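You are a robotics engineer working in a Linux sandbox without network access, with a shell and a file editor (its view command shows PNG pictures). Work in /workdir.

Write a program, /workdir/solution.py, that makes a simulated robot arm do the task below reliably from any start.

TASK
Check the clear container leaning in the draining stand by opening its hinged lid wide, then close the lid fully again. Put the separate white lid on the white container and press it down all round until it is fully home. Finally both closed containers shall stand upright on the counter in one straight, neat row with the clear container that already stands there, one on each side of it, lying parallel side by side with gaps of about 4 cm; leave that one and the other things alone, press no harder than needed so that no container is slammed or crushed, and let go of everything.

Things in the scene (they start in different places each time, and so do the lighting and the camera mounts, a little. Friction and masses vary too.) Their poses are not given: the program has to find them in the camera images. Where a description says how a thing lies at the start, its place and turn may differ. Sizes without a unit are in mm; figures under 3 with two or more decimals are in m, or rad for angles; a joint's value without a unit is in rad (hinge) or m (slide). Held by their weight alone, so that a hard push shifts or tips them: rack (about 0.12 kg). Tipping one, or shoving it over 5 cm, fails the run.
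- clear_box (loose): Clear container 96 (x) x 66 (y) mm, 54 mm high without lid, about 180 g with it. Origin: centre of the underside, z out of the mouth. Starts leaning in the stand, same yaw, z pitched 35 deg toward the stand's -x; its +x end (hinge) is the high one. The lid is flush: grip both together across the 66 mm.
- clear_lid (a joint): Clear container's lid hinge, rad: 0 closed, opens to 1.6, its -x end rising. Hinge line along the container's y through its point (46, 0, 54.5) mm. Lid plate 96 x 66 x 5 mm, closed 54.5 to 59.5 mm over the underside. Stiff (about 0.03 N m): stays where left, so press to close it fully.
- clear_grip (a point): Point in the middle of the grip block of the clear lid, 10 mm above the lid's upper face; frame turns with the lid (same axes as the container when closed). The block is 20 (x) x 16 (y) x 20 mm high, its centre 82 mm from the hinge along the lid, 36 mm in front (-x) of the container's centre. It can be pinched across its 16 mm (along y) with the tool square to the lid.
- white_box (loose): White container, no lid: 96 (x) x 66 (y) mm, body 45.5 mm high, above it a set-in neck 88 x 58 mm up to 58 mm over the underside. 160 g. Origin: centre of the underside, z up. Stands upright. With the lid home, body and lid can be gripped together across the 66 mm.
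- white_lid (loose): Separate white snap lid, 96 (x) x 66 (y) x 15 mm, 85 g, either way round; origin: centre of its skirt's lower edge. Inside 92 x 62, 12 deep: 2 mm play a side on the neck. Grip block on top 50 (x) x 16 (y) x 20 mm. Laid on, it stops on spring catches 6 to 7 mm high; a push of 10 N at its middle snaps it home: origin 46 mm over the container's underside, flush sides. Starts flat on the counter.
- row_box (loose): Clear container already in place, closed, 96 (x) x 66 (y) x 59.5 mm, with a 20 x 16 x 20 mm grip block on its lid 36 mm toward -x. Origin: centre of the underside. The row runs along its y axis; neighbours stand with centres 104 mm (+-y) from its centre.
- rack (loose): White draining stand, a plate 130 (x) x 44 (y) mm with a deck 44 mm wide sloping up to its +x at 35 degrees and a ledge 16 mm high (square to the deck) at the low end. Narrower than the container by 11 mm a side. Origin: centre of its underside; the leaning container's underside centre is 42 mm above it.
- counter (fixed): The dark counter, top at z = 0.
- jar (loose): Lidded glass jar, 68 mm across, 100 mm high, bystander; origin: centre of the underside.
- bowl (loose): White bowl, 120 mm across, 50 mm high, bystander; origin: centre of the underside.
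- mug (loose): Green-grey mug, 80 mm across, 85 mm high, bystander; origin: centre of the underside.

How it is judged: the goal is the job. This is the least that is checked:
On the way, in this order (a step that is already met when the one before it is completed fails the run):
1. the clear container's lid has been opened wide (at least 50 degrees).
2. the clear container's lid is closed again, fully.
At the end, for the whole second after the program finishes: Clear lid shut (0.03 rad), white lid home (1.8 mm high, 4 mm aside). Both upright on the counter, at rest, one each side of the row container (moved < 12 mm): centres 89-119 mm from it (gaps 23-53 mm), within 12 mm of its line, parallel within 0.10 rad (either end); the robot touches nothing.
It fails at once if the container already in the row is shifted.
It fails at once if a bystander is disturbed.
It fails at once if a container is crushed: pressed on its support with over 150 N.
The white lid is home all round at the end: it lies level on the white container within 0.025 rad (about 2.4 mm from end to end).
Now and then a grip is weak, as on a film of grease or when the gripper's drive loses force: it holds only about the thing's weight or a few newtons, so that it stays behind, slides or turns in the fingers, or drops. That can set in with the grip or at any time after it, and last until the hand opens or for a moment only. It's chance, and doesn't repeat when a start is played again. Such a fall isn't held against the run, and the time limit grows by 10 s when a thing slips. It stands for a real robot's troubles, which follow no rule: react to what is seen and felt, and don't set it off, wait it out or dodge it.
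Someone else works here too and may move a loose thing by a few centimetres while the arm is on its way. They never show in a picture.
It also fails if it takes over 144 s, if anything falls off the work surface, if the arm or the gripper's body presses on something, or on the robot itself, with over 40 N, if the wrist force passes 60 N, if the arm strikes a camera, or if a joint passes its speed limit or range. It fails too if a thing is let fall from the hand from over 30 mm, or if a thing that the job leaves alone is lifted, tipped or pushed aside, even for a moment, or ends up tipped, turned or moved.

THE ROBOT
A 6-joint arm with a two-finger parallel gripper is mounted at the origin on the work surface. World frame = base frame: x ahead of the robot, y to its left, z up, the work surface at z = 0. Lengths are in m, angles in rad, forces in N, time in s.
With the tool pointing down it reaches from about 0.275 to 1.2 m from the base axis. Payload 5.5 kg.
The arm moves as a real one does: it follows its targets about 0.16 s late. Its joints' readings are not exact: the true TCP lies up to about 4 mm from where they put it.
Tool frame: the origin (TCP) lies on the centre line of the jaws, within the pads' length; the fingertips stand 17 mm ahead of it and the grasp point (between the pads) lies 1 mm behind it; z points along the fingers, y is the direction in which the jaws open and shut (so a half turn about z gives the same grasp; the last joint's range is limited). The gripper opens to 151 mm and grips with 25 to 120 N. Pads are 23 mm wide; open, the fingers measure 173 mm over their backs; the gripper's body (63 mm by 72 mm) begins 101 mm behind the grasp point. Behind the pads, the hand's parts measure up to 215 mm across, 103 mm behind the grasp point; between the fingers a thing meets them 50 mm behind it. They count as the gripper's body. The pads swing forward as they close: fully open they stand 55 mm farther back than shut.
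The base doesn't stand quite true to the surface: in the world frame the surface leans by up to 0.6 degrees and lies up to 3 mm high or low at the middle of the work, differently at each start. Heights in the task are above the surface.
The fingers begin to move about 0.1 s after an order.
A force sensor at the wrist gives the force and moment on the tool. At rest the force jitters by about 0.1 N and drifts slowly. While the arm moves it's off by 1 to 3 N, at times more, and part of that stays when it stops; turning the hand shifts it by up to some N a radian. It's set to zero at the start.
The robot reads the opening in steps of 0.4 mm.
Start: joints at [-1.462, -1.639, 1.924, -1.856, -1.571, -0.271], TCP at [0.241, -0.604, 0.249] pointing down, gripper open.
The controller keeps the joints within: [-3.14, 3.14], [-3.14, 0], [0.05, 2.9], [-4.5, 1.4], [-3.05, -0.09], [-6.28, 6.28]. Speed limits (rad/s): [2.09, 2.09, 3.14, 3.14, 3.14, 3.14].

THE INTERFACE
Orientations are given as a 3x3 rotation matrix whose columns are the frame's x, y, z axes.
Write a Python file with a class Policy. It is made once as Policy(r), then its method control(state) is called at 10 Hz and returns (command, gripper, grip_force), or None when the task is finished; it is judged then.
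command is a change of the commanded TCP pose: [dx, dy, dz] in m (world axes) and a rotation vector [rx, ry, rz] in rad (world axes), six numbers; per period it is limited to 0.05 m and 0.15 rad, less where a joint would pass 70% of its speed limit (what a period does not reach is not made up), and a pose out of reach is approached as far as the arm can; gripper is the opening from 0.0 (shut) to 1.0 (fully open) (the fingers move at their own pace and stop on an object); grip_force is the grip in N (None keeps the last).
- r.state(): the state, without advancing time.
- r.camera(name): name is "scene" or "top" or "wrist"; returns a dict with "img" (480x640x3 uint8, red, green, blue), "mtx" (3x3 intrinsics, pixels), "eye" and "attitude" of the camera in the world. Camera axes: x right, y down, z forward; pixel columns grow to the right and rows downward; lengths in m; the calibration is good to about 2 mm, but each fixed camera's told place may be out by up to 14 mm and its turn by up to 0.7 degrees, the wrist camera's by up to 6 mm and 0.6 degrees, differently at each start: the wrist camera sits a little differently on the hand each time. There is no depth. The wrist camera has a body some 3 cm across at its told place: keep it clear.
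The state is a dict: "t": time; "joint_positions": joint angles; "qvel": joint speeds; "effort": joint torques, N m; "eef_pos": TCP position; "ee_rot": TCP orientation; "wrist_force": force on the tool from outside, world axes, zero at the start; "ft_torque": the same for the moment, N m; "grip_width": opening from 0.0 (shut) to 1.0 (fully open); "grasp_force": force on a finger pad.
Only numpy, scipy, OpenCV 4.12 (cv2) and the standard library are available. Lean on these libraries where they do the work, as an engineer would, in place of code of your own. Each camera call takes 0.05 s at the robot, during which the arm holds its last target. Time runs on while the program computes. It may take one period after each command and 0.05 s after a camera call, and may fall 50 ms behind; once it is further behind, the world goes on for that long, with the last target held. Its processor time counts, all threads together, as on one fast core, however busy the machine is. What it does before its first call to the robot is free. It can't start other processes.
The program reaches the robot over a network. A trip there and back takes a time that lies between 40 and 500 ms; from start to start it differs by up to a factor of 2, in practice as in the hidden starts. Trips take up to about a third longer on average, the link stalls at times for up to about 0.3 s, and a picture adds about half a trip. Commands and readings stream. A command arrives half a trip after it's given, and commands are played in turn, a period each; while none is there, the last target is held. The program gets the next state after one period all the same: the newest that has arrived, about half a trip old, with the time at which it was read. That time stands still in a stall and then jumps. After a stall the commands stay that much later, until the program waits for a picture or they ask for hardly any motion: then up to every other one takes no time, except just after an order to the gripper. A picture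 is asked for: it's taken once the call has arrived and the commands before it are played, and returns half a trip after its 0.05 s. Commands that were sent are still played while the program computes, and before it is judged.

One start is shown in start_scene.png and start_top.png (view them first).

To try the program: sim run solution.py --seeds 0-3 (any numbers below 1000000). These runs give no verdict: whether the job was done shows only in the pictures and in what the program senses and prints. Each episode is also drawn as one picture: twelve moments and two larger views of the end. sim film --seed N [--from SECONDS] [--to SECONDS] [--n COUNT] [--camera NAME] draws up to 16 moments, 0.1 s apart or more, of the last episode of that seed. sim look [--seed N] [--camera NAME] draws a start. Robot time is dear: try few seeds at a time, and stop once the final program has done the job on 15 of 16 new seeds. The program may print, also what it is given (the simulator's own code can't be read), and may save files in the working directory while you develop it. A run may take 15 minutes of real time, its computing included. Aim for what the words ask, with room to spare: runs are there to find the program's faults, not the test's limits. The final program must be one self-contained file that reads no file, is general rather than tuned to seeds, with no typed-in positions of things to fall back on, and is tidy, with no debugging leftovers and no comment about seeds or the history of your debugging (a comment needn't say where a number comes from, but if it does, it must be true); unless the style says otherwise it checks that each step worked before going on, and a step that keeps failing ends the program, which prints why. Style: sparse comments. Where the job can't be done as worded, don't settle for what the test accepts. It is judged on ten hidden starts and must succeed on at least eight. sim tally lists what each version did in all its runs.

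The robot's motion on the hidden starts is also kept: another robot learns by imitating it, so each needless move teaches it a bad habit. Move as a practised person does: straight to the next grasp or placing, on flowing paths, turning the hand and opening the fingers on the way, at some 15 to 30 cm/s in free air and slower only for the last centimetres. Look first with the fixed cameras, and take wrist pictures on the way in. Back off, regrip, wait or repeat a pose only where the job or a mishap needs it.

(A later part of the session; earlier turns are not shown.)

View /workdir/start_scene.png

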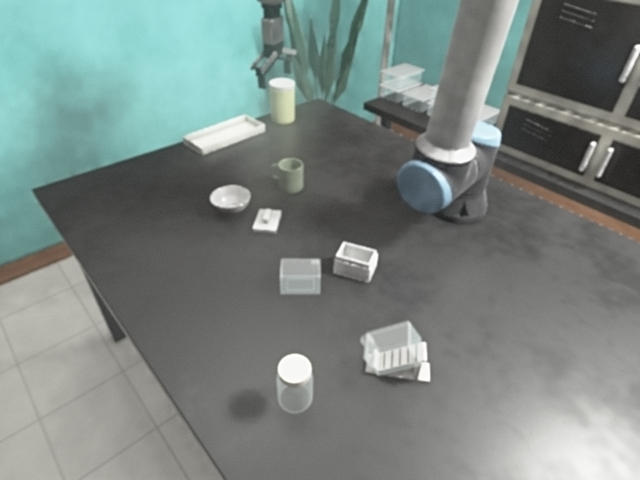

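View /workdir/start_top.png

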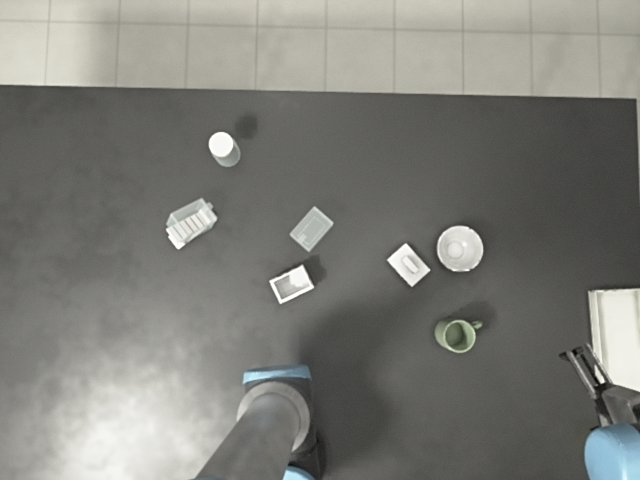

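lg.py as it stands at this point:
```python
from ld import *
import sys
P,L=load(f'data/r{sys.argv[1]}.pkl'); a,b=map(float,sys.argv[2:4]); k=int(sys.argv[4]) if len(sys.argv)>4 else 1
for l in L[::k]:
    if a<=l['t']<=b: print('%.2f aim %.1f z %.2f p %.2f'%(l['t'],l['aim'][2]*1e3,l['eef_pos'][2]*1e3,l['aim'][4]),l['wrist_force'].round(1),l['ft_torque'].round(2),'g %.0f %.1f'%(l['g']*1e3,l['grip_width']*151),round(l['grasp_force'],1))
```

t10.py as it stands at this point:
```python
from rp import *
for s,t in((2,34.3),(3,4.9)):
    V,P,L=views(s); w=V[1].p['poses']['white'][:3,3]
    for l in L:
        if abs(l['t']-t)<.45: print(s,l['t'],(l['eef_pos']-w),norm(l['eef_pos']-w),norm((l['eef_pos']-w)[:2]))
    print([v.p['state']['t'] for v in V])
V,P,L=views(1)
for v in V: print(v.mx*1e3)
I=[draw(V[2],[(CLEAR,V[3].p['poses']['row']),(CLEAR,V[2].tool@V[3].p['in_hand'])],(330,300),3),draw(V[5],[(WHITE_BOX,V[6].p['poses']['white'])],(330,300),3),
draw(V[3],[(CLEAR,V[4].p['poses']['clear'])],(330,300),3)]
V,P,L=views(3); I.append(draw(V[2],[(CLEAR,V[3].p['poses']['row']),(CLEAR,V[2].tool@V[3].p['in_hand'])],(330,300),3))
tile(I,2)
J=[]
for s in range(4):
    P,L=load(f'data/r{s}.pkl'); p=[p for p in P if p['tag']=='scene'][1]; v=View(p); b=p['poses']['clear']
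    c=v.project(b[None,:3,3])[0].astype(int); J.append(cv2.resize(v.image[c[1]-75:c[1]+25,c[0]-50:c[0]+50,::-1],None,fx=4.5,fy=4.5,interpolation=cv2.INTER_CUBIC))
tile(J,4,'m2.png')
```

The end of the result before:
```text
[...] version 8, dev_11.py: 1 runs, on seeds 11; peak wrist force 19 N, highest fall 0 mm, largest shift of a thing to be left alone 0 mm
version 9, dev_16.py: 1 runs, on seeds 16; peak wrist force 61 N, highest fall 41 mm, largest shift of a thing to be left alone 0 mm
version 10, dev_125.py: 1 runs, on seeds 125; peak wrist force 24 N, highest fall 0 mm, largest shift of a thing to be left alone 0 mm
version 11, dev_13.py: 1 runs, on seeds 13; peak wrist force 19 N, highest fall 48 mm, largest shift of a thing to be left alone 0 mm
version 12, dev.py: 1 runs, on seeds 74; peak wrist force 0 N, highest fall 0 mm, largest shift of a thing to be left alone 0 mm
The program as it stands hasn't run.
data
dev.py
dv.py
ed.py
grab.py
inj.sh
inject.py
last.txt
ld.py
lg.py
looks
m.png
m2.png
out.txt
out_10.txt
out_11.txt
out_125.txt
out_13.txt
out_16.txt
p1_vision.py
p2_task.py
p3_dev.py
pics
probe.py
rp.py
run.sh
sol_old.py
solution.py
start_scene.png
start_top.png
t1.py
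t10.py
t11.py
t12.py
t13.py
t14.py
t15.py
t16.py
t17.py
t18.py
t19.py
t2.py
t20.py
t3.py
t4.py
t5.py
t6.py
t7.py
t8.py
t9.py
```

```bash
cd /workdir && sed -n 325,382p p2_task.py; cat inject.py ld.py; cat out_125.txt out_16.txt; tail -60 last.txt
```

```text
        options = [(self.shapes[name], ground)]
        if name == "lid":
            options.append((WHITE_LID, raised(ground, RIM - 4 * MM)))
        if self.shapes[name] is WHITE_SHUT:
            options.append((WHITE_BOX, ground))
        fits = [(view.locate(shape, [pose @ turn("z", a) for a in span(3.1, 0.1)], plane_moves(0.11, 6 * MM),
                             ON_COUNTER, 2, 4), shape) for shape, pose in options]
        if name == "clear" and norm(spot - self.poses["rack"][:2, 3]) < 0.15:
            lean = view.locate(RACK, [self.poses["rack"]], plane_moves(20 * MM, 4 * MM), ON_COUNTER, 2, 1).pose @ LEAN
            centres = [lean @ turn("z", a) @ turn("y", b) for a in span(0.3, 0.1) for b in span(0.2, 0.1)]
            moves = grid(span(20 * MM, 4 * MM), span(16 * MM, 4 * MM), [0, 6 * MM]) @ lean[:3, :3].T
            fits.append((view.locate(CLEAR, centres, moves, ASKEW, 2), CLEAR))
        fit, shape = max(fits, key=lambda pair: pair[0].quality)
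        tilted = view.polish(shape, view.refine(shape, fit.pose, 3 * ASKEW), ASKEW)
        fit = tilted if tilted.quality > fit.quality + 0.12 else fit
        #D self.say(f"seek {[round(f.quality, 2) for f, _ in fits]} {fit.pose[:3, 3] / MM} {tilt_of(fit.pose):.2f}")
        if fit.quality < GOOD:
            known = [pose for other, pose in self.poses.items() if other not in self.lost]
            top, scene = View(self.r.camera("top")), View(self.r.camera("scene"))
            self.poses.update(survey(top, scene, {name: self.shapes[name]}, known))
            raise Mishap(f"cannot find the {name}")
        self.poses[name] = fit.pose
        self.lost.discard(name)
        self.lid_proud |= shape is WHITE_SHUT
        if shape is not self.shapes[name]:
            self.shapes["white"], self.poses["lid"] = WHITE_BOX, ground
            self.lost.add("lid")
            self.done -= {self.lid_white, self.place_white}
            raise Mishap("the white lid has come off")

    # ------------------------------------------------------------ planning

    def clearance(self, points, skip=()):
        """Distance from each point to the nearest thing."""
        return np.min([self.shapes[name].distance(apply(inv(pose), points))
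                       for name, pose in self.poses.items() if name not in skip and name != self.held], 0)

    def slot(self, name, side, grip, skip=()):
        """The container's place beside the row, nudged if something is in the way, and the room it has there."""
        row = upright(self.poses["row"])
        place = row @ shift(y=np.sign(row[:3, 1] @ side) * PITCH)
        if place[:2, 0] @ place[:2, 3] < 0:  # the arm swings the lid best with the hinge at the far end
            place = place @ HALF_TURN
        points = apply(place, np.vstack([CLEAR.points, apply(grip.pose, hand_points(grip.leave))]))
        skip = (name, *skip)
        room = self.clearance(points, skip)
        if room.min() > 8 * MM:
            return place, room.min()
        points = points[room < 25 * MM]
        nudges = grid(span(9 * MM, 1.5 * MM), span(12 * MM, 2 * MM), [0]) @ row[:3, :3].T
        room = self.clearance((points + nudges[:, None]).reshape(-1, 3), skip).reshape(len(nudges), -1).min(1)
        best = np.argmax(np.minimum(room, 5 * MM) - 0.2 * norm(nudges, axis=1))
        return shift(*nudges[best]) @ place, room[best]

    def white_grip(self, side):
        """The grip for carrying the white container: across it, unless the hand has more room endwise."""
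        def room(grip):
            hand = apply(self.poses["white"] @ grip.pose, hand_points(grip.approach))


_Q = Policy
class Policy(_Q):
    n = 0; fired = False; left = 0
    def control(s, st):
        out = super().control(st)
        name, after, length = FAULT
        on = (s.held == name) if name != 'hinge' else (s.lid_ajar and s.arm.holding)
        s.n = s.n + 1 if on else 0
        if s.n == after and not s.fired:
            s.fired = True; s.left = length; s.w = s.arm.holding + 0.005; print('INJECT', st['t'])
        if out is not None and s.left > 0:
            s.left -= 1; out = (out[0], s.w / OPENING, out[2])
        return out
import pickle,numpy as np,cv2
np.set_printoptions(precision=4,suppress=True,linewidth=200)
def load(p):
    f=open(p,'rb');P=[];L=[]
    while 1:
        try:k,x=pickle.load(f)
        except Exception:break
        (P if k=='pic' else L).append(x)
    return P,L
seed 125: ran (56.6 s, 4.24 s of it while the program computed)
  peaks (forces smoothed over 0.04 s; joint_speed as a share of its limit): {'wrist_N': 23.75, 'joint_speed': 0.52}; upsets: ['white_box was moved 32 mm at 4.8 s']
  printed:
    data/run_1799220044602069.pkl
       1.3 s  plan -1 False 15.4
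       6.9 s  rack 0.78 [479.677 396.645  -3.093] yaw 1.950 moved [ 4.751  9.569 -3.798] [-0.01  -0.002 -0.017]
    INJECT 8.95
      10.3 s  place_clear: it slipped out of the fingers
      12.8 s  seek [np.float64(0.35), np.float64(0.53)] [479.85  397.265  36.535] 0.62
      15.8 s  clear 0.63 [479.094 397.159  36.243] yaw 1.948 moved [-0.756 -0.106 -0.292] [-0.016  0.008 -0.002]
      21.5 s  held 0.43 0.51 [ 1.253 -0.068  0.734] [ 0.001 -0.     0.002] | [ 3.257  0.322 -3.344] [ 0.007 -0.208  0.004]
      21.5 s  row 0.82 [ 672.819 -212.323   -4.025] yaw 1.865 moved [ 9.592  5.508 -4.373] [ 0.    -0.001 -0.005]
      21.5 s  room 15.3
      26.1 s  touch -2.4805697466261862
      27.9 s  clear 0.77 [ 772.927 -182.049   -3.805] yaw -1.280 moved [0.533 0.215 1.7  ] [ 0.002 -0.002 -0.003]
      27.9 s  angle 0.0 0.0
      27.9 s    clear in row: 0.1 104.6 -0.003
      34.5 s  shut 0.3288539475050367
      37.1 s  lid 0.96 [ 470.135 -232.456   -1.722] yaw -2.783 moved [ 3.305 -1.95   1.418] [-0.    0.   -0.01]
      40.7 s  held 0.89 0.90 [ 0.68   0.188 -0.852] [-0.     0.002  0.   ] | [ 0.522  0.125 -1.168] [-0.001  0.008  0.   ]
      40.7 s  white 0.85 [451.406 -16.639  -1.839] yaw -2.909 moved [31.175 13.375  2.699] [-0.001  0.005 -0.002]
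      43.8 s  home 10.535318647438604
      43.8 s  lid_white: the white lid did not go home
      45.2 s  held 0.64 0.75 [ 0.444  0.882 -0.388] [-0.     0.     0.002] | [-3.136 -0.345 -2.472] [-0.     0.168 -0.002]
      45.2 s  white 0.77 [451.5   -14.967  -0.774] yaw -2.908 moved [0.332 1.772 1.066] [-0.004  0.008  0.   ]
      50.0 s  home 2.5574445352270767
      50.0 s  lid_white: the white lid did not go home
      51.5 s  held 0.74 0.79 [-0.142 -0.285 -1.376] [ 0.    -0.002 -0.002] | [-2.837 -0.243  2.025] [-0.     0.165 -0.003]
      51.5 s  white 0.18 [457.718  53.338   0.756] yaw 0.227 moved [ 6.587 68.576  1.532] [0.    0.    3.135]
      51.5 s  lid_white: the white is not where it was
      53.3 s  held 0.77 0.79 [-0.133 -0.263 -0.921] [ 0.     0.001 -0.001] | [-2.927 -0.293  1.889] [-0.     0.166 -0.002]
      53.3 s  seek [np.float64(0.15)] [465.805  14.62   -4.018] 0.00
      53.3 s  lid_white: cannot find the white
      53.3 s  giving up: lid_white keeps failing
seed 125 drawn, picture: /workdir/pics/film_47_125.png
1 run
seed 16: stopped at 51.33 s: the force at the wrist passed 60 N (51.33 s, 1.7 s of it while the program computed)
  peaks (forces smoothed over 0.04 s; joint_speed as a share of its limit): {'wrist_N': 61.0, 'joint_speed': 0.52}; upsets: ['white_box was moved 20 mm at 4.7 s']
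  printed:
    data/run_1799220044829584.pkl
       2.3 s  plan -1 False 15.4
       7.9 s  rack 0.78 [618.492 319.025  -2.234] yaw 1.998 moved [ 9.8   13.322 -2.724] [-0.005 -0.001  0.003]
      14.1 s  held 0.55 0.57 [0.488 0.202 0.288] [ 0.    -0.001 -0.002] | [0.622 0.182 0.076] [ 0.001 -0.017 -0.001]
      14.1 s  row 0.79 [675.76  -47.417  -1.541] yaw 1.737 moved [ 9.781 13.507 -2.527] [ 0.002 -0.002  0.005]
      14.1 s  room 15.4
      18.2 s  touch -0.21958398913168864
      20.3 s  clear 0.81 [778.745 -29.793  -1.689] yaw -1.406 moved [ 0.303  0.525 -0.927] [ 0.001 -0.003 -0.002]
      20.3 s  angle 0.0 0.0
      20.3 s    clear in row: 0.5 104.4 -0.002
      27.8 s  shut 0.46162396619130186
      30.8 s  lid 0.93 [ 473.877 -114.482    2.159] yaw -0.722 moved [ 1.648 -2.307  3.523] [-0.002  0.004  0.003]
      34.9 s  held 0.91 0.91 [ 0.225  0.445 -0.698] [0.    0.003 0.004] | [ 0.121  0.415 -0.931] [-0.     0.009  0.004]
      34.9 s  white 0.74 [ 403.51  -337.997    3.54 ] yaw -0.155 moved [21.036 -4.971  5.626] [-0.004  0.002  0.002]
      43.9 s  home -0.8043607324389329
      45.4 s    lid check [ 0.423 -0.316 -0.232] [-0.004 -0.003 -0.001]
      45.4 s  white 0.90 [ 403.842 -338.151    3.129] yaw -0.156 moved [ 0.206 -0.384 -0.41 ] [-0.001  0.001 -0.001]
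    INJECT 48.5583
      49.7 s  held 0.04 0.31 [-1.227  0.688 -0.023] [-0.     0.001 -0.   ] | [ 4.486 -0.729 -7.914] [0.002 0.353 0.006]
      49.7 s  cannot see how the white sits in the hand
      49.7 s  row 0.66 [676.899 -47.671  -0.688] yaw -1.406 moved [ 1.027 -0.166  0.854] [-0.001  0.002  3.141]
      49.7 s  room 15.4
      50.7 s  place_white: it slipped out of the fingers
seed 16 drawn, picture: /workdir/pics/film_48_16.png
1 run
seed 74: ran (4.02 s, 1.11 s of it while the program computed)
  peaks (forces smoothed over 0.04 s; joint_speed as a share of its limit): {'wrist_N': 0.03, 'joint_speed': 0.0}
  printed:
    data/run_1799220095750524.pkl
       1.4 s  plan 1 True 0.0
       1.4 s  giving up: something that must be left alone stands where the row has to go
1 run
```

```bash
cd /workdir && python3 lg.py 16 47 52; echo; python3 lg.py 125 38 45
```

```bash
cd /workdir && python3 lg.py 16 34.5 45; python3 - <<'P'
from ld import *
import glob
for s in range(0,10):
    try: P,L=load(f'data/r{s}.pkl')
    except: continue
    print(s, ' '.join('%.0f'%l['grasp_force'] if l['grasp_force']>0 else '' for l in L).replace('   ','')[:1400])
P
```

```text
47.07 aim 40.8 z 41.40 p 0.00 [0.8 0.8 0.2] [-0.   -0.05  0.  ] g 0 84.7 0.0
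47.16 aim 40.8 z 40.98 p 0.00 [1.1 0.5 0.1] [ 0.02 -0.04  0.01] g 0 70.4 0.0
47.26 aim 43.2 z 40.97 p 0.00 [0.3 1.6 4.3] [0.5  0.31 0.01] g 0 65.6 28.7
47.35 aim 48.6 z 40.97 p 0.00 [0.3 1.2 4.7] [ 0.43  0.3  -0.  ] g 0 65.6 28.7
47.45 aim 56.2 z 40.97 p 0.00 [0.2 1.5 4.4] [0.51 0.28 0.01] g 0 65.6 28.7
47.55 aim 64.3 z 40.97 p 0.00 [0.4 1.  4.7] [ 0.34  0.26 -0.02] g 0 65.6 28.7
47.63 aim 71.3 z 40.97 p 0.00 [0.6 1.4 3.7] [0.44 0.2  0.02] g 0 65.6 28.6
47.77 aim 76.0 z 40.97 p 0.00 [0.5 1.2 4.2] [0.4  0.22 0.01] g 0 65.6 28.7
47.86 aim 79.9 z 41.09 p 0.00 [ 1.   0.6 -2.8] [ 0.02 -0.02  0.01] g 0 65.6 28.1
47.96 aim 83.8 z 42.48 p 0.00 [ 0.7  0.5 -3.2] [-0.02  0.01  0.  ] g 0 65.6 28.1
48.06 aim 87.7 z 46.32 p 0.00 [ 0.6  0.2 -4.3] [-0.1   0.06 -0.01] g 0 65.6 28.1
48.16 aim 91.6 z 52.41 p 0.00 [-0.1  0.1 -3.3] [-0.21  0.09  0.02] g 0 65.6 28.1
48.26 aim 95.5 z 59.72 p 0.00 [ 0.1 -0.1 -3.3] [-0.23  0.11  0.01] g 0 65.6 28.1
48.37 aim 99.4 z 67.24 p 0.00 [ 1.1 -1.1 -2.6] [-0.2   0.09  0.01] g 0 65.6 28.1
48.46 aim 103.3 z 72.30 p 0.00 [-0.6 -1.  -2.7] [-0.13  0.03 -0.  ] g 0 65.6 28.1
48.56 aim 106.7 z 76.86 p 0.00 [ 0.4  1.3 -2. ] [-0.06  0.01  0.01] g 0 65.6 28.1
48.63 aim 109.2 z 79.95 p 0.00 [ 0.5 -1.5 -1.2] [-0.01  0.    0.01] g 0 65.6 28.1
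48.77 aim 110.6 z 85.25 p 0.00 [ 2.  -2.3 -3. ] [-0.   -0.01 -0.  ] g 0 65.6 28.1
48.87 aim 111.1 z 89.01 p 0.00 [-0.  -0.9 -2.4] [ 0.01  0.   -0.02] g 0 65.6 28.1
48.97 aim 110.6 z 92.61 p 0.00 [ 1.8  0.8 -3.3] [-0.06  0.05  0.01] g 0 65.6 28.2
49.91 aim 108.2 z 111.09 p 0.00 [-0.5  0.1 -0.4] [0.01 0.02 0.01] g 0 71.1 0.0
50.01 aim 102.8 z 111.10 p 0.00 [-0.5  0.  -0.1] [0.01 0.04 0.01] g 0 71.1 0.0
50.13 aim 94.9 z 111.11 p 0.00 [-0.6 -0.  -0.1] [0.01 0.03 0.01] g 0 71.1 0.0
50.23 aim 86.1 z 111.11 p 0.00 [-0.6 -0.  -0.1] [0.01 0.03 0.01] g 0 71.1 0.0
50.38 aim 78.6 z 111.11 p 0.00 [-0.6 -0.2  0.1] [0.01 0.03 0.01] g 0 71.1 0.0
50.46 aim 74.1 z 111.07 p 0.00 [-0.6 -0.2  0.1] [0.01 0.03 0.01] g 0 71.1 0.0
50.52 aim 72.1 z 110.95 p 0.00 [-0.7 -0.  -0.2] [0.   0.03 0.02] g 0 63.4 0.0
50.69 aim 72.1 z 110.34 p 0.00 [-0.3 -0.  -0.1] [0.02 0.03 0.02] g 47 35.2 0.0
50.76 aim 72.1 z 109.27 p 0.00 [-0.5  0.   0.1] [0.01 0.01 0.01] g 47 24.6 0.0
50.86 aim 72.1 z 105.73 p 0.00 [-0.7 -0.   0.4] [0.01 0.02 0.01] g 47 8.8 0.0
50.99 aim 75.1 z 97.30 p 0.00 [0.3 0.  0.6] [0.   0.03 0.02] g 47 0.0 0.0

38.08 aim 40.4 z 95.53 p 0.00 [-1.7 -1.3 -0.4] [-0.04  0.06 -0.01] g 40 39.9 0.0
38.17 aim 36.3 z 86.58 p 0.00 [-1.  -1.2  1.4] [-0.07  0.09  0.  ] g 40 39.9 0.0
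38.28 aim 34.4 z 75.41 p 0.00 [-1.3 -1.3  0.4] [-0.02  0.05  0.  ] g 40 39.9 0.0
38.38 aim 33.8 z 64.70 p 0.00 [ 0.2 -0.8  0.4] [-0.02  0.03 -0.01] g 40 39.9 0.0
38.48 aim 33.8 z 55.42 p 0.00 [-0.1 -0.6 -0.2] [-0.    0.    0.01] g 0 39.9 0.0
38.58 aim 33.8 z 46.28 p 0.00 [ 0.4 -1.3 -0.2] [ 0.01  0.01 -0.  ] g 0 39.9 0.0
38.69 aim 33.8 z 39.95 p 0.00 [-0.6 -2.1  0.4] [-0.01  0.   -0.01] g 0 39.9 0.0
38.78 aim 33.8 z 36.66 p 0.00 [-0.3 -1.6 -0.2] [-0.01  0.01 -0.  ] g 0 39.9 0.0
38.83 aim 33.8 z 35.57 p 0.00 [-0.2 -1.   0.6] [ 0.    0.01 -0.01] g 0 39.9 0.0
38.99 aim 33.8 z 34.11 p 0.00 [-0.  -0.7 -0. ] [-0.01 -0.   -0.02] g 0 27.1 0.0
39.08 aim 35.9 z 34.13 p 0.00 [ 3.4 -3.7  3.5] [-0.67 -0.76  0.  ] g 0 14.3 25.6
39.17 aim 41.2 z 34.18 p 0.00 [-1.3 -0.4  6.4] [ 0.31  0.41 -0.01] g 0 14.3 26.5
39.26 aim 49.9 z 34.17 p 0.00 [-1.4 -0.1  6.7] [ 0.37  0.48 -0.  ] g 0 14.3 26.5
39.36 aim 61.0 z 34.17 p 0.00 [-1.4  0.   6.9] [ 0.39  0.52 -0.01] g 0 14.3 26.5
39.42 aim 73.3 z 34.18 p 0.00 [-1.6 -0.   6.8] [ 0.39  0.53 -0.01] g 0 14.3 26.5
39.58 aim 84.8 z 35.04 p 0.00 [-0.3 -1.4 -1.3] [-0.03 -0.01  0.01] g 0 14.3 25.5
39.69 aim 96.2 z 38.82 p 0.00 [-0.2 -1.8 -0.9] [-0.12 -0.01  0.  ] g 0 14.3 25.5
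39.76 aim 106.1 z 42.89 p 0.00 [-0.5 -1.  -1.7] [-0.17 -0.01 -0.  ] g 0 14.3 25.5
39.87 aim 113.3 z 52.21 p 0.00 [ 0.2 -0.7 -1.3] [-0.2  -0.01 -0.  ] g 0 14.3 25.5
39.98 aim 117.5 z 63.96 p 0.00 [ 0.9 -3.1  0.1] [-0.18 -0.01  0.  ] g 0 14.3 25.5
40.03 aim 119.0 z 70.70 p 0.00 [-0.5 -1.4 -2.3] [-0.13 -0.01 -0.01] g 0 14.3 25.5
40.12 aim 119.9 z 80.32 p -0.00 [ 0.3 -0.5 -1.3] [-0.07 -0.02  0.  ] g 0 14.3 25.5
40.98 aim 121.9 z 118.92 p -0.00 [-0.  -1.  -0.8] [-0.01  0.01 -0.01] g 0 13.9 30.3
41.05 aim 123.9 z 118.93 p -0.00 [-0.2 -1.2 -0.9] [-0.    0.01 -0.01] g 0 13.9 30.3
41.17 aim 124.7 z 118.94 p -0.00 [-0.2 -1.1 -0.9] [-0.   -0.    0.02] g 0 13.9 30.3
41.27 aim 122.2 z 119.00 p -0.00 [-0.6 -1.4 -1.1] [-0.07 -0.01  0.  ] g 0 13.9 30.3
41.38 aim 116.4 z 119.71 p -0.00 [-0.7 -2.3 -0.9] [-0.13 -0.02  0.  ] g 0 13.9 30.3
41.48 aim 108.9 z 121.14 p -0.00 [ 1.7 -1.8 -0.4] [-0.19 -0.02 -0.  ] g 0 13.9 30.3
41.57 aim 102.2 z 122.54 p -0.00 [ 0.  -1.8  0.6] [-0.12  0.01 -0.  ] g 0 13.9 30.3
41.68 aim 97.7 z 123.81 p -0.00 [-0.2 -3.4 -0.9] [-0.14 -0.01 -0.01] g 0 13.9 30.3
41.77 aim 95.7 z 123.34 p -0.00 [ 0.2 -2.5  0. ] [ 0.04 -0.01 -0.  ] g 0 13.9 30.3
41.86 aim 95.1 z 120.91 p -0.00 [-1.4 -0.8 -0. ] [0.16 0.02 0.01] g 0 13.9 30.3
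41.97 aim 95.1 z 115.16 p -0.00 [-0.2 -0.7  0. ] [ 0.2   0.01 -0.01] g 0 13.9 30.3
42.08 aim 95.1 z 108.08 p -0.00 [-0.3 -0.6 -0.5] [ 0.16  0.   -0.01] g 0 13.9 30.3
42.17 aim 95.1 z 102.32 p -0.00 [-0.2 -0.4 -1.6] [0.07 0.01 0.  ] g 0 13.9 30.3
42.25 aim 95.1 z 99.17 p -0.00 [-0.1 -0.5 -0.8] [ 0.03 -0.   -0.  ] g 0 13.9 30.3
42.38 aim 94.4 z 96.16 p -0.00 [ 0.2 -0.8 -1.4] [ 0.01  0.   -0.01] g 0 13.9 30.3
42.45 aim 93.8 z 95.53 p -0.00 [-0.  -1.3 -1.3] [ 0.   -0.01  0.  ] g 0 13.9 30.3
42.58 aim 93.1 z 95.11 p -0.00 [-0.3 -1.3 -0.8] [ 0.    0.   -0.01] g 0 13.9 30.3
42.69 aim 92.5 z 95.02 p -0.00 [-0.3 -1.1 -0.9] [-0.   -0.01  0.  ] g 0 13.9 30.3
42.79 aim 92.4 z 94.97 p -0.00 [-0.2 -1.  -0.6] [ 0.02 -0.01  0.  ] g 0 13.9 30.3
42.83 aim 92.3 z 94.88 p -0.00 [-0.1 -1.2 -0.7] [ 0.01  0.01 -0.  ] g 0 13.9 30.3
42.98 aim 91.6 z 94.17 p -0.00 [-0.1 -1.  -0.7] [ 0.   -0.   -0.02] g 0 13.9 30.3
43.08 aim 91.0 z 93.55 p -0.00 [-0.2 -1.  -1.1] [ 0. -0.  0.] g 0 13.9 30.3
43.15 aim 90.5 z 93.13 p -0.00 [-0.1 -0.9 -0.9] [-0.    0.01 -0.01] g 0 13.9 30.3
43.29 aim 89.9 z 92.50 p -0.00 [-0.3 -1.1 -0.9] [ 0.  0. -0.] g 0 13.9 30.3
43.39 aim 89.7 z 92.30 p -0.00 [-0.3 -1.  -0.6] [ 0.01 -0.   -0.  ] g 0 13.9 30.3
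43.48 aim 89.4 z 91.97 p -0.00 [-0.5 -1.1 -0. ] [ 0.02  0.07 -0.  ] g 0 13.9 30.4
43.59 aim 88.9 z 91.45 p -0.00 [-1.2 -1.5  1.8] [-0.08  0.55 -0.01] g 0 13.9 30.6
43.67 aim 91.1 z 91.09 p -0.00 [-1.9 -1.4  3.3] [-0.07  0.79 -0.01] g 0 13.9 30.9
43.79 aim 93.5 z 90.55 p -0.00 [-2.2 -1.4  5.8] [-0.2   1.08  0.  ] g 0 13.9 31.1
43.88 aim 99.9 z 90.23 p -0.00 [-2.3 -2.1  5. ] [-0.28  0.9  -0.01] g 0 13.9 31.1
43.98 aim 108.7 z 89.94 p -0.00 [-1.8 -2.1  4.2] [-0.33  0.76 -0.01] g 0 13.9 31.0
44.05 aim 117.6 z 89.59 p -0.00 [-2.  -1.7  3.7] [-0.26  0.57 -0.  ] g 0 13.9 30.9
44.15 aim 123.6 z 89.72 p -0.00 [-1.3 -1.1  1.2] [-0.13  0.3  -0.  ] g 0 13.9 30.6
44.26 aim 125.2 z 91.31 p -0.00 [-0.3 -0.9 -1.5] [ 0.01 -0.01 -0.  ] g 0 13.9 30.3
44.38 aim 124.1 z 95.39 p -0.00 [-0.2 -1.7 -2.1] [-0.08  0.01  0.01] g 0 13.9 30.3
44.47 aim 123.1 z 101.21 p -0.00 [-0.4 -1.4 -0.9] [-0.14  0.    0.01] g 0 13.9 30.3
44.58 aim 122.6 z 110.56 p -0.00 [-0.3 -2.9 -1. ] [-0.24  0.01 -0.01] g 0 13.9 30.3
44.68 aim 122.6 z 117.88 p -0.00 [ 0.3 -3.2 -0.5] [-0.18  0.01 -0.01] g 0 13.9 30.3
```

```text
35.24 aim 124.1 z 121.38 p -0.00 [ 0.7  0.5 -0.9] [ 0.03 -0.04  0.01] g 0 14.3 25.5
35.33 aim 126.9 z 121.39 p -0.00 [ 0.7  0.5 -0.9] [ 0.03 -0.05  0.  ] g 0 14.3 25.5
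35.42 aim 129.0 z 121.39 p -0.00 [ 0.8  0.4 -0.9] [ 0.02 -0.02 -0.  ] g 0 14.3 25.5
35.54 aim 128.0 z 121.39 p -0.00 [ 0.9  0.5 -0.9] [ 0.03 -0.03  0.  ] g 0 14.3 25.5
35.65 aim 123.0 z 121.39 p -0.00 [ 0.8  0.6 -0.8] [ 0.01 -0.03 -0.  ] g 0 14.3 25.5
35.75 aim 115.6 z 121.50 p -0.00 [ 0.7  1.3 -0.6] [ 0.1  -0.01 -0.  ] g 0 14.3 25.5
35.84 aim 108.3 z 122.07 p -0.00 [ 1.2  1.3 -0.7] [ 0.19 -0.   -0.  ] g 0 14.3 25.5
35.94 aim 103.2 z 123.30 p -0.00 [1.4 0.1 0.1] [-0.11 -0.07  0.01] g 0 14.3 25.5
36.04 aim 100.9 z 124.18 p -0.00 [ 0.4  2.7 -1. ] [0.31 0.05 0.01] g 0 14.3 25.5
36.09 aim 100.3 z 125.04 p -0.00 [ 0.9  2.8 -1.4] [ 0.34  0.04 -0.01] g 0 14.3 25.5
36.19 aim 100.3 z 127.17 p -0.00 [-0.9  1.2 -0.6] [ 0.19  0.01 -0.01] g 0 14.3 25.5
36.33 aim 100.3 z 127.76 p -0.00 [ 1.8 -0.2 -0.9] [-0.06 -0.05 -0.  ] g 0 14.3 25.5
36.44 aim 100.3 z 124.09 p -0.00 [ 0.8 -0.4 -0.9] [-0.16 -0.05  0.  ] g 0 14.3 25.5
36.52 aim 100.3 z 119.12 p -0.00 [ 0.2 -0.2 -1.2] [-0.21 -0.06 -0.  ] g 0 14.3 25.5
36.62 aim 100.3 z 112.36 p -0.00 [ 0.7  0.7 -1.6] [-0.14 -0.05  0.01] g 0 14.3 25.5
36.68 aim 100.3 z 108.79 p -0.00 [ 0.7  0.1 -1.3] [-0.08 -0.02 -0.01] g 0 14.3 25.5
36.78 aim 100.3 z 104.27 p -0.00 [ 0.9  0.9 -0.7] [-0.   -0.04  0.01] g 0 14.3 25.5
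36.88 aim 99.6 z 101.72 p -0.00 [ 0.5  0.5 -1.8] [ 0.03 -0.02  0.  ] g 0 14.3 25.5
37.02 aim 99.0 z 100.52 p -0.00 [ 0.5  0.5 -0.8] [ 0.03 -0.   -0.  ] g 0 14.3 25.5
37.13 aim 98.3 z 100.29 p -0.00 [ 0.8  0.6 -0.7] [ 0.02 -0.01 -0.  ] g 0 14.3 25.5
37.23 aim 97.7 z 100.24 p -0.00 [ 0.6  0.6 -0.7] [ 0.02 -0.01 -0.01] g 0 14.3 25.5
37.33 aim 97.6 z 100.22 p -0.00 [ 0.7  0.5 -0.7] [ 0.02 -0.01  0.  ] g 0 14.3 25.5
37.40 aim 97.6 z 100.22 p -0.00 [ 0.6  0.5 -0.6] [ 0.02 -0.01  0.  ] g 0 14.3 25.5
37.50 aim 97.6 z 100.21 p -0.00 [ 0.5  0.6 -0.8] [ 0.02 -0.02 -0.  ] g 0 14.3 25.5
37.64 aim 97.3 z 99.88 p -0.00 [ 0.5  0.6 -0.5] [ 0.04 -0.01 -0.01] g 0 14.3 25.5
37.69 aim 97.0 z 99.63 p -0.00 [ 0.6  0.8 -0.4] [ 0.04 -0.01  0.  ] g 0 14.3 25.5
37.69 aim 97.0 z 99.63 p -0.00 [ 0.6  0.8 -0.4] [ 0.04 -0.01  0.  ] g 0 14.3 25.5
37.94 aim 96.4 z 98.11 p -0.00 [ 0.5  0.3 -0.9] [ 0.02 -0.    0.01] g 0 14.3 25.5
38.04 aim 95.7 z 97.75 p -0.00 [ 0.8  0.1 -0.9] [ 0.   -0.02  0.01] g 0 14.3 25.5
38.13 aim 95.1 z 97.62 p -0.00 [ 0.8  0.4 -1. ] [ 0.03 -0.02  0.01] g 0 14.3 25.5
38.23 aim 95.0 z 97.57 p -0.00 [ 0.8  0.4 -1. ] [ 0.02 -0.01 -0.  ] g 0 14.3 25.5
38.28 aim 94.9 z 97.55 p -0.00 [ 0.6  0.3 -0.9] [ 0.01 -0.02  0.  ] g 0 14.3 25.5
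38.38 aim 94.8 z 97.37 p -0.00 [ 0.6  0.5 -0.7] [ 0.03 -0.03 -0.01] g 0 14.3 25.5
38.47 aim 94.5 z 97.14 p -0.00 [ 0.6  0.4 -0.9] [ 0.03 -0.04  0.  ] g 0 14.3 25.5
38.64 aim 94.0 z 96.59 p -0.00 [ 0.8  0.7 -1. ] [ 0.01 -0.02  0.  ] g 0 14.3 25.5
38.69 aim 93.8 z 96.42 p -0.00 [ 0.6  0.5 -1. ] [ 0.03 -0.03  0.  ] g 0 14.3 25.5
38.79 aim 93.3 z 95.94 p -0.00 [ 0.7  0.4 -0.8] [ 0.02 -0.02 -0.01] g 0 14.3 25.5
38.94 aim 92.7 z 95.20 p -0.00 [ 0.7  0.5 -0.9] [ 0.02 -0.02 -0.01] g 0 14.3 25.5
39.02 aim 92.4 z 95.02 p -0.00 [ 0.7  0.5 -0.7] [ 0.04 -0.02  0.01] g 0 14.3 25.5
39.12 aim 92.3 z 94.90 p -0.00 [ 0.7  0.3 -0.7] [ 0.03 -0.03 -0.01] g 0 14.3 25.5
39.22 aim 92.1 z 94.74 p -0.00 [ 0.5  0.7 -0.8] [ 0.03 -0.02 -0.  ] g 0 14.3 25.5
39.34 aim 91.8 z 94.39 p -0.00 [ 0.7  0.7 -0.7] [ 0.03 -0.01  0.01] g 0 14.3 25.5
39.44 aim 91.4 z 94.03 p -0.00 [ 0.9  0.7 -0.7] [ 0.04 -0.02 -0.  ] g 0 14.3 25.5
39.54 aim 91.1 z 93.70 p -0.00 [ 0.7  0.5 -0.8] [ 0.04 -0.01 -0.01] g 0 14.3 25.5
39.62 aim 90.8 z 93.36 p -0.00 [ 0.5  0.6 -0.7] [ 0.03 -0.01  0.  ] g 0 14.3 25.5
39.72 aim 90.3 z 92.86 p -0.00 [ 0.9  0.5 -1. ] [ 0.03 -0.01  0.  ] g 0 14.3 25.5
39.82 aim 89.9 z 92.51 p -0.00 [ 0.5  0.6 -0.9] [ 0.02 -0.02 -0.  ] g 0 14.3 25.5
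39.90 aim 89.7 z 92.33 p -0.00 [ 0.8  0.6 -0.9] [ 0.05 -0.03  0.  ] g 0 14.3 25.5
39.90 aim 89.7 z 92.33 p -0.00 [ 0.8  0.6 -0.9] [ 0.05 -0.03  0.  ] g 0 14.3 25.5
40.13 aim 89.2 z 91.77 p -0.00 [ 1.1  0.6 -0.3] [ 0.02 -0.12  0.  ] g 0 14.3 25.5
40.23 aim 88.9 z 91.49 p -0.00 [1.1 0.7 0.6] [ 0.03 -0.17  0.02] g 0 14.3 25.6
40.33 aim 88.6 z 91.23 p -0.00 [1.2 0.8 1.6] [ 0.1  -0.15 -0.  ] g 0 14.3 25.8
40.42 aim 88.4 z 90.98 p -0.00 [1.1 0.8 3.4] [ 0.19 -0.14 -0.  ] g 0 14.3 26.0
40.52 aim 88.1 z 90.70 p -0.00 [0.6 0.9 5.6] [0.26 0.17 0.01] g 0 14.3 26.3
40.61 aim 87.9 z 90.51 p -0.00 [0.9 0.8 5.6] [0.06 0.07 0.02] g 0 14.3 26.3
40.71 aim 87.7 z 90.32 p -0.00 [0.8 0.2 4.7] [-0.15  0.08 -0.  ] g 0 14.3 26.2
40.84 aim 87.5 z 89.95 p -0.00 [0.8 0.3 3.7] [0.   0.01 0.  ] g 0 14.3 26.1
40.88 aim 87.4 z 89.76 p -0.00 [1.  0.5 3.1] [-0.11 -0.    0.01] g 0 14.3 26.0
40.98 aim 87.2 z 89.32 p -0.00 [1.2 0.5 1.5] [ 0.06 -0.14  0.01] g 0 14.3 25.8
41.14 aim 87.0 z 88.76 p -0.00 [1.3 0.2 0.3] [-0.02 -0.24  0.01] g 0 14.3 25.6
41.24 aim 86.8 z 88.44 p -0.00 [1.1 0.5 0.3] [ 0.02 -0.2  -0.  ] g 0 14.3 25.6
41.34 aim 86.7 z 88.17 p -0.00 [ 1.   0.6 -0.4] [-0.07 -0.18  0.01] g 0 14.3 25.6
41.44 aim 86.6 z 87.92 p -0.00 [ 1.2  0.5 -0.5] [-0.03 -0.16 -0.02] g 0 14.3 25.5
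41.45 aim 86.6 z 87.90 p -0.00 [ 0.9  0.4 -0.1] [-0.01 -0.16 -0.01] g 0 14.3 25.6
41.55 aim 86.5 z 87.68 p -0.00 [ 0.9  0.7 -0.2] [ 0.08 -0.17  0.  ] g 0 14.3 25.5
41.72 aim 86.2 z 87.38 p -0.00 [ 0.9  0.5 -0.7] [-0.02 -0.12 -0.01] g 0 14.3 25.5
41.83 aim 86.0 z 87.20 p -0.00 [ 0.8  0.5 -0.8] [-0.03 -0.12 -0.01] g 0 14.3 25.5
41.94 aim 85.8 z 87.02 p -0.00 [ 1.1  0.5 -0.5] [-0.01 -0.11  0.  ] g 0 14.3 25.5
42.04 aim 85.6 z 86.84 p -0.00 [ 1.   0.3 -0.9] [-0.02 -0.13 -0.01] g 0 14.3 25.5
42.14 aim 85.5 z 86.69 p -0.00 [ 1.2  0.2 -0.9] [-0.06 -0.1  -0.  ] g 0 14.3 25.5
42.17 aim 85.5 z 86.66 p -0.00 [ 1.   0.3 -0.8] [-0.05 -0.11 -0.  ] g 0 14.3 25.5
42.23 aim 85.4 z 86.61 p -0.00 [ 1.   0.3 -0.7] [-0.05 -0.1   0.01] g 0 14.3 25.5
42.44 aim 85.1 z 86.32 p -0.00 [ 1.   0.2 -0.8] [-0.05 -0.09  0.01] g 0 14.3 25.5
42.47 aim 85.1 z 86.27 p -0.00 [ 0.9  0.4 -0.7] [ 0.02 -0.1   0.02] g 0 14.3 25.5
42.57 aim 84.9 z 86.06 p -0.00 [ 1.1  0.5 -0. ] [ 0.09 -0.11  0.02] g 0 14.3 25.6
42.74 aim 84.6 z 85.74 p -0.00 [ 0.9  0.2 -0.3] [-0.08 -0.07  0.01] g 0 14.3 25.5
42.83 aim 84.4 z 85.61 p -0.00 [ 1.   0.  -0.6] [-0.07 -0.07  0.01] g 0 14.3 25.5
42.95 aim 84.3 z 85.46 p -0.00 [ 1.1  0.2 -1.1] [-0.05 -0.09  0.01] g 0 14.3 25.5
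43.04 aim 84.2 z 85.39 p -0.00 [ 1.   0.5 -0.2] [ 0.1  -0.11 -0.01] g 0 14.3 25.5
43.09 aim 84.1 z 85.33 p -0.00 [ 1.   0.4 -0.3] [ 0.07 -0.1   0.01] g 0 14.3 25.6
43.24 aim 83.9 z 85.15 p -0.00 [1.1 0.2 0.1] [-0.01 -0.07 -0.02] g 0 14.3 25.6
43.33 aim 83.9 z 85.10 p -0.00 [0.3 1.6 3.9] [0.49 0.24 0.01] g 0 14.3 26.1
43.42 aim 83.9 z 85.06 p -0.00 [-0.2  1.9  6.3] [ 0.6  0.4 -0. ] g 0 14.3 26.5
43.54 aim 83.8 z 85.03 p -0.00 [-0.6  2.4  9.4] [0.75 0.55 0.  ] g 0 14.3 26.8
43.62 aim 83.8 z 85.01 p -0.00 [-0.4  2.1 11.1] [0.74 0.56 0.01] g 0 14.3 27.1
43.72 aim 83.8 z 84.99 p -0.00 [-1.   2.7 12.5] [0.89 0.76 0.02] g 0 14.3 27.2
43.83 aim 85.0 z 84.98 p -0.00 [-1.   2.8 13.5] [0.98 0.79 0.01] g 0 14.3 27.4
43.92 aim 85.0 z 84.96 p -0.00 [-0.9  3.1 15.3] [1.1  0.82 0.01] g 86 14.3 27.6
44.01 aim 85.0 z 84.95 p -0.00 [-1.1  3.4 16.3] [1.19 0.86 0.01] g 86 14.3 27.8
44.13 aim 85.0 z 84.94 p -0.00 [-1.4  3.7 17. ] [ 1.25  0.89 -0.  ] g 86 14.3 27.9
44.21 aim 85.0 z 84.93 p -0.00 [-1.3  3.6 17.4] [ 1.29  0.91 -0.  ] g 86 14.3 27.9
44.31 aim 85.0 z 84.93 p -0.00 [-1.3  3.6 17.9] [1.31 0.92 0.02] g 86 14.3 28.0
44.42 aim 83.2 z 84.94 p -0.00 [-1.   3.  16.3] [1.07 0.74 0.02] g 86 14.3 27.8
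0 27 27 27 27 27 27 27 27 27 27 27 27 27 27 27 27 27 27 27 27 27 27 27 27 27 27 27 27 27 27 27 27 27 27 27 27 27 27 27 27 27 27 27 27 27 27 27 27 27 27 27 28 28 28 28 28 28  27 26 26 26 26 26 26 26 26 26 26 26 26 26 26 26 26 26 26 26 26 26 26 26 26 26 26 26 26 26 26 26 26 26 26 26 26 26 26 26 26 26 26 26 26 26 26 26 26 26 26 26 26 26 26 26 26 27 27 27 27  1 26 26 26 26 26 26 26 25 25 25 25 25 25 25 25 25 25 25 25 25 25 25 25 25 25 25 25 25 25 25 25 25 25 25 25 25 25 25 25 25 25 25 25 25 25 25 25 25 25 25 25 25 25 26 26 26 26 26 26 26 26 26 25 25 25 25 25 25 25 25 25 25 25 25 25 25 26 26 26 26 27 27 27 27 27 27 27 27 28 28 28 28 28 28 28 28 28 28 28 28 28 28 28 28 28 28 28 28 28 28 28 28 28 28 28 28 28 28 28 28 28 28 28 28 28 28 28 28 28 28 28 28 28 29 29 29 28 
1 2 27 27 21 15 15 15 14 32 32 32 32 32 32 32 32 32 32 32 32 32 32 32 32 32 32 32 32 32 32 32 32 32 32 32 32 32 34 35 35 35 35 35 34 33  27 27 27 27 27 27 26 26 26 26 26 26 26 26 26 26 26 26 26 26 26 26 26 26 26 26 26 26 26 26 26 26 26 26 26 26 26 26 26 26 26 26 26 26 26 26 26 26 26 26 26 26 26 26 26 26 26 26 26 26 27 27 27 27 27 27 27 18 26 27 27 27 27 27 26 26 26 26 26 26 26 26 26 26 26 26 26 26 26 26 26 26 26 26 26 26 26 26 26 26 26 26 26 26 26 26 26 26 26 26 26 26 26 26 26 26 26 26 26 26 27 27 27 27 27 27 27 27 27 27 27 27 27 27 27 27 27 27 27 27 27 27 27 27 27 27 27 27 27 26 26 26 26 26 26 26 26 27 27 27 28 28 28 29 29 29 29 27 27 26 26 26 26 26 26 26 26 26 26 26 26 26 26 26 26 26 26 26 26 26 26 26 26 26 26 26 26 26 26 26 26 26 26 26 26 26 26 26 26 26 26 26 26 26 26 26 26 26 26 26 26 26 26 26 26 26 26 26 26 26 26 26 26 26 26 26 27 27 27 27 26 26 26 26 26 26 26 26 26 26 26 26 26 26 26 26 26 26 26 26 26 26 26 26 26 26 26 27 27 27 28 28 28 28 28 28 28 27 27 28 28 28 28 28 28 28 28 28 28 28 28 28 28 28 28 28 28 28 28 28 28 28 28 28 28 28 28 28 28 28 28 28 28 28 28 28 28 28 28 28 29 29 29 28 28  
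2  27 27 27 27 27 27 27 27 27 27 27 27 27 27 27 27 27 27 27 27 27 27 27 27 27 27 27 27 27 27 27 27 27 27 27 27 27 27 27 27 27 27 27 27 27 27 27 27 27 27 27 27 27 27 27 27 27 27 27 27 27 27 27 27 27 27 27 27 27 27 27 27 27 27 27 27 28 28 28 28 28 28 28  26 26 26 26 26 26 26 26 26 26 26 26 26 26 26 26 26 26 26 26 26 26 26 26 26 26 26 26 26 26 26 26 26 26 26 26 26 26 26 26 26 26 26 26 26 26 26 26 26 26 26 26 26 26 26 26 26 26 26 26 26 26 26 27 27 27 27 27  15 26 26 26 26 26 26 25 25 25 25 25 25 25 25 25 25 25 25 25 25 25 25 25 25 25 25 25 25 25 25 25 25 25 25 25 25 25 25 25 25 25 25 25 25 25 25 25 25 25 25 25 25 25 25 25 25 25 25 25 25 25 25 25 25 26 26 26 26 26 26 26 26 26 26 26 26 26 26 26 26 26 26 25 25 26 25 25 25 25 25 25 25 25 25 25 25 25 25 26 26 26 26 26 26 26 27 27 27 27 27 27 28 28 28 28 27 2 28 28 28 28 28 28 28 28 28 28 28 28 28 28 28 28 28 28 28 28 28 28 28 28 28 28 28 28 28 28 28 28 28 28 28 28 28 28 28 28 28 28 28 28 28 28 28 29 29 29 28
3 27 27 27 27 27 27 27 27 27 27 27 27 27 27 27 27 27 27 27 27 27 27 27 27 27 27 27 27 27 27 27 27 27 27 27 27 27 27 27 27 27 27 27 27 27 27 27 27 27 27 27 27 27 27 27 27 27 27 27 27 27 27 27 27 27 27 27 27 27 27 27 27 28 28 28 28 28 28  27 27 27 27 27 26 26 26 26 26 26 26 26 26 26 26 26 26 26 26 26 26 26 26 26 26 26 26 26 26 26 26 26 26 26 26 26 26 26 26 26 26 26 26 26 26 26 26 26 26 26 26 26 26 26 26 27 27 27 27 27 27 27  26 26 26 26 26 25 25 25 25 25 25 25 25 25 25 25 25 25 25 25 25 25 25 25 25 25 25 25 25 25 25 25 25 25 25 25 25 25 25 25 25 25 25 25 25 25 25 25 25 25 25 25 25 25 25 25 25 25 25 25 25 25 25 25 25 26 26 26 26 26 26 25 25 25 25 25 25 25 25 25 25 25 25 25 25 25 25 25 25 25 25 25 26 26 26 26 26 26 26 27 27 27 27 27 27 27 2627 28 28 28 28 28 28 28 28 28 28 28 28 28 28 28 28 28 28 28 28 28 28 28 28 28 28 28 28 28 28 28 28 28 28 28 28 28 28 28 28 28 28 28 28 
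4 25 27 27 27 27 27 27 27 29 29 29 29 29 29 29 29 29 29 29 29 29 29 29 29 29 29 29 29 29 29 29 29 29 29 29 29 29 29 29 29 29 29 29 29 29 29 29 29 29 29 29 29 29 29 29 29 29 29 29 29 29 29 29 29 29 29 29 29 29 29 29 30 30 30 30 31 31 30 27 27 27 27 27 27 26 26 26 26 26 26 26 26 26 26 26 26 26 26 26 26 26 26 26 26 26 26 26 26 26 26 26 26 26 26 26 26 26 26 26 26 26 26 26 26 26 26 26 26 26 26 26 26 26 26 26 26 27 27 27 27 27 27 27 1 1 1 25 25 25 25 25 24 25 25 25 25 25 25 25 25 25 25 25 25 25 25 25 25 25 25 25 25 25 25 25 25 25 25 25 25 25 25 25 25 25 25 25 25 25 25 25 25 25 25 25 25 25 25 25 25 25 25 25 25 25 25 25 25 26 25 25 25 25 25 25 25 25 26 25 25 25 25 25 25 26 26 25 25 26 26 25 26 26 26 26 26 26 26 26 26 25 1 27 27 27 27 27 27 28 28 28 28 28 28 28 28 28 28 28 28 28 28 28 28 28 28 28 28 28 28 28 28 28 28 28 28 28 28 28 28 28 28 28 28 28 28 28 28 28 28 29 29 28
5 27 27 27 27 27 27 27 27 27 27 27 27 27 27 27 27 27 27 27 27 27 27 27 27 27 27 27 27 27 27 27 27 27 27 27 27 27 27 27 27 27 27 27 27 27 27 27 27 27 27 27 27 27 27 27 27 27 27 27 27 28 28 28 28 28 28 28  26 26 26 26 26 26 26 26 26 26 26 26 26 26 26 26 26 27 27 27 26 26 26 26 26 26 26 26 26 26 26 26 26 26 26 26 26 26 26 26 26 26 26 26 26 26 26 26 26 26 26 26 26 26 27 27 27 27 2714 26 26 26 26 25 25 25 25 25 25 25 25 25 25 25 25 25 25 25 25 25 25 25 25 25 25 25 25 25 25 25 25 25 25 25 25 25 25 25 25 25 25 25 25 25 25 25 25 25 25 25 25 25 25 25 25 25 26 26 26 26 26 26 25 25 25 25 25 25 25 25 25 25 25 25 25 26 26 26 26 27 27 27 27 27 27 27 27 26 30 30 30 30 30 30 30 30 30 30 30 30 30 30 30 30 30 30 30 30 30 30 30 30 30 30 30 30 30 30 30 30 30 30 30 30 30 30 30 30 30 31 31 31 30 
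6   26 27 27 27 27 27 27 27 27 27 27 27 27 27 27 27 27 27 27 27 27 27 27 27 27 27 27 27 27 27 27 27 27 27 27 27 27 27 27 27 27 27 27 27 27 27 27 27 27 27 27 27 27 27 27 27 27 27 27 27 27 28 28 28 28 28 28 28 28 26 26 26 26 26 26 26 26 26 26 26 26 26 26 26 26 26 26 26 26 26 26 26 26 26 26 26 26 26 26 26 26 26 26 26 26 26 26 26 26 26 26 26 26 26 26 26 26 26 26 26 26 26 26 26 26 26 26 27 27 27 27 27 26 26 27 27 27 27 26 26 26 26 26 26 26 26 26 26 26 26 26 26 26 26 26 26 26 26 26 26 26 26 26 26 26 26 26 26 26 26 26 26 26 26 26 26 26 26 26 26 26 26 26 26 26 26 26 26 26 26 27 26 26 26 26 26 26 26 26 26 26 26 26 26 26 26 26 26 26 26 27 27 27 27 28 28 28 28 28 27 30 30 31 30 31 30 30 30 30 30 30 30 30 30 30 30 30 30 30 30 30 30 30 30 30 30 30 30 30 30 30 30 30 30 30 30 30 30 30 30 30 30 30 30 30 30 30 30 30 31 31 31 31 31 31 31
7  25 26 26 26 26 26 27 27 27 27 27 27 27 27 27 27 27 27 27 27 27 27 27 27 27 27 27 27 27 27 27 27 27 27 27 27 27 27 27 27 27 27 27 27 27 27 27 27 27 27 27 27 27 27 27 27 27 28 28 28 28 28 28 2827 27 27 27 27 27 26 26 26 26 26 26 26 26 26 26 26 26 26 26 26 26 26 26 26 26 26 26 26 26 26 26 26 26 26 26 26 26 26 26 26 26 26 26 26 26 26 26 26 26 26 26 26 26 26 26 26 27 27 27 27 27 27 2715 26 26 26 26 26 26 26 26 26 26 26 26 26 26 26 26 26 26 26 26 26 26 26 26 26 26 26 26 26 26 26 26 26 26 26 26 26 26 26 26 26 26 26 26 26 26 26 26 26 26 26 26 26 26 26 26 26 26 26 26 26 26 26 26 26 26 26 26 26 27 26 26 26 26 26 26 26 26 26 26 26 26 26 26 26 26 26 26 26 27 27 27 27 27 27 28 28 28 28 28 26 28 28 28 28 28 28 27 27 28 27 28 28 28 28 28 28 28 28 28 28 28 28 28 28 28 28 28 28 28 28 28 28 28 28 28 28 28 28 28 28 28 28 28 28 28 28 28 28 28 28 28 28 28 28
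8  26 26 26 26 26 26 27 27 27 27 27 27 27 27 27 27 27 27 27 27 27 27 27 27 27 27 27 27 27 27 27 27 27 27 27 27 27 27 27 27 27 27 27 27 27 27 27 27 27 27 27 27 27 27 27 27 27 27 27 27 27 27 27 27 28 28 28 28 28 27  0 26 26 26 26 26 26 26 26 26 26 26 26 26 26 26 26 26 26 26 26 26 26 26 26 26 26 26 26 26 26 26 26 26 26 26 26 26 26 26 26 26 26 26 26 26 26 26 26 26 26 26 26 26 26 26 26 26 27 27 27 27 26 27 27 27 27 26 26 26 26 26 26 26 26 26 26 26 26 26 26 26 26 26 26 26 26 26 26 26 26 26 26 26 26 26 26 26 26 26 26 26 26 26 26 26 26 26 26 26 26 26 26 26 26 26 26 26 26 26 26 26 26 27 27 26 26 26 26 26 26 26 26 26 26 26 26 26 26 26 26 26 26 26 26 26 27 27 27 28 28 28 28 28 28 27 6  30 30 30 30 30 29 29 29 29 29 29 29 29 29 29 29 29 29 29 29 29 29 29 29 29 29 29 29 29 29 29 29 29 29 29 29 29 29 29 29 29 29 30 30 30 30 31 31 30
9   27 27 27 27 27 27 27 27 27 27 27 27 27 27 27 27 27 27 27 27 27 27 27 27 27 27 27 27 27 27 27 27 27 27 27 27 27 27 27 27 27 27 27 27 27 27 27 27 27 27 27 27 27 27 27 27 27 27 27 27 27 27 27 27 28 28 28 28 28 29 28 26 27 27 27 27 26 26 26 26 26 26 26 26 26 26 26 26 26 26 26 26 26 26 26 26 26 26 26 26 26 26 26 26 26 26 26 26 26 26 26 26 26 26 26 26 26 26 26 26 26 26 26 26 26 26 26 27 27 27 27 27 27 2715 27 27 27 27 26 26 26 26 26 26 26 26 26 26 26 26 26 26 26 26 26 26 26 26 26 26 26 26 26 26 26 26 26 26 26 26 26 26 26 26 26 26 26 26 26 26 26 26 26 26 26 26 26 26 26 26 26 26 26 26 26 26 26 26 26 26 26 26 26 26 26 26 26 26 26 26 26 26 26 26 26 26 26 26 26 26 26 26 26 26 26 27 27 28 28 28 28 28 28 27 30 30 30 30 30 30 30 30 30 29 30 29 29 29 30 29 29 30 29 29 30 29 29 30 30 29 30 30 29 30 29 29 29 30 29 29 30 29 30 29 30 29 30 30 30 29 30 30 29 29 29 29 30 30 30 30 30 30 31 30
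```

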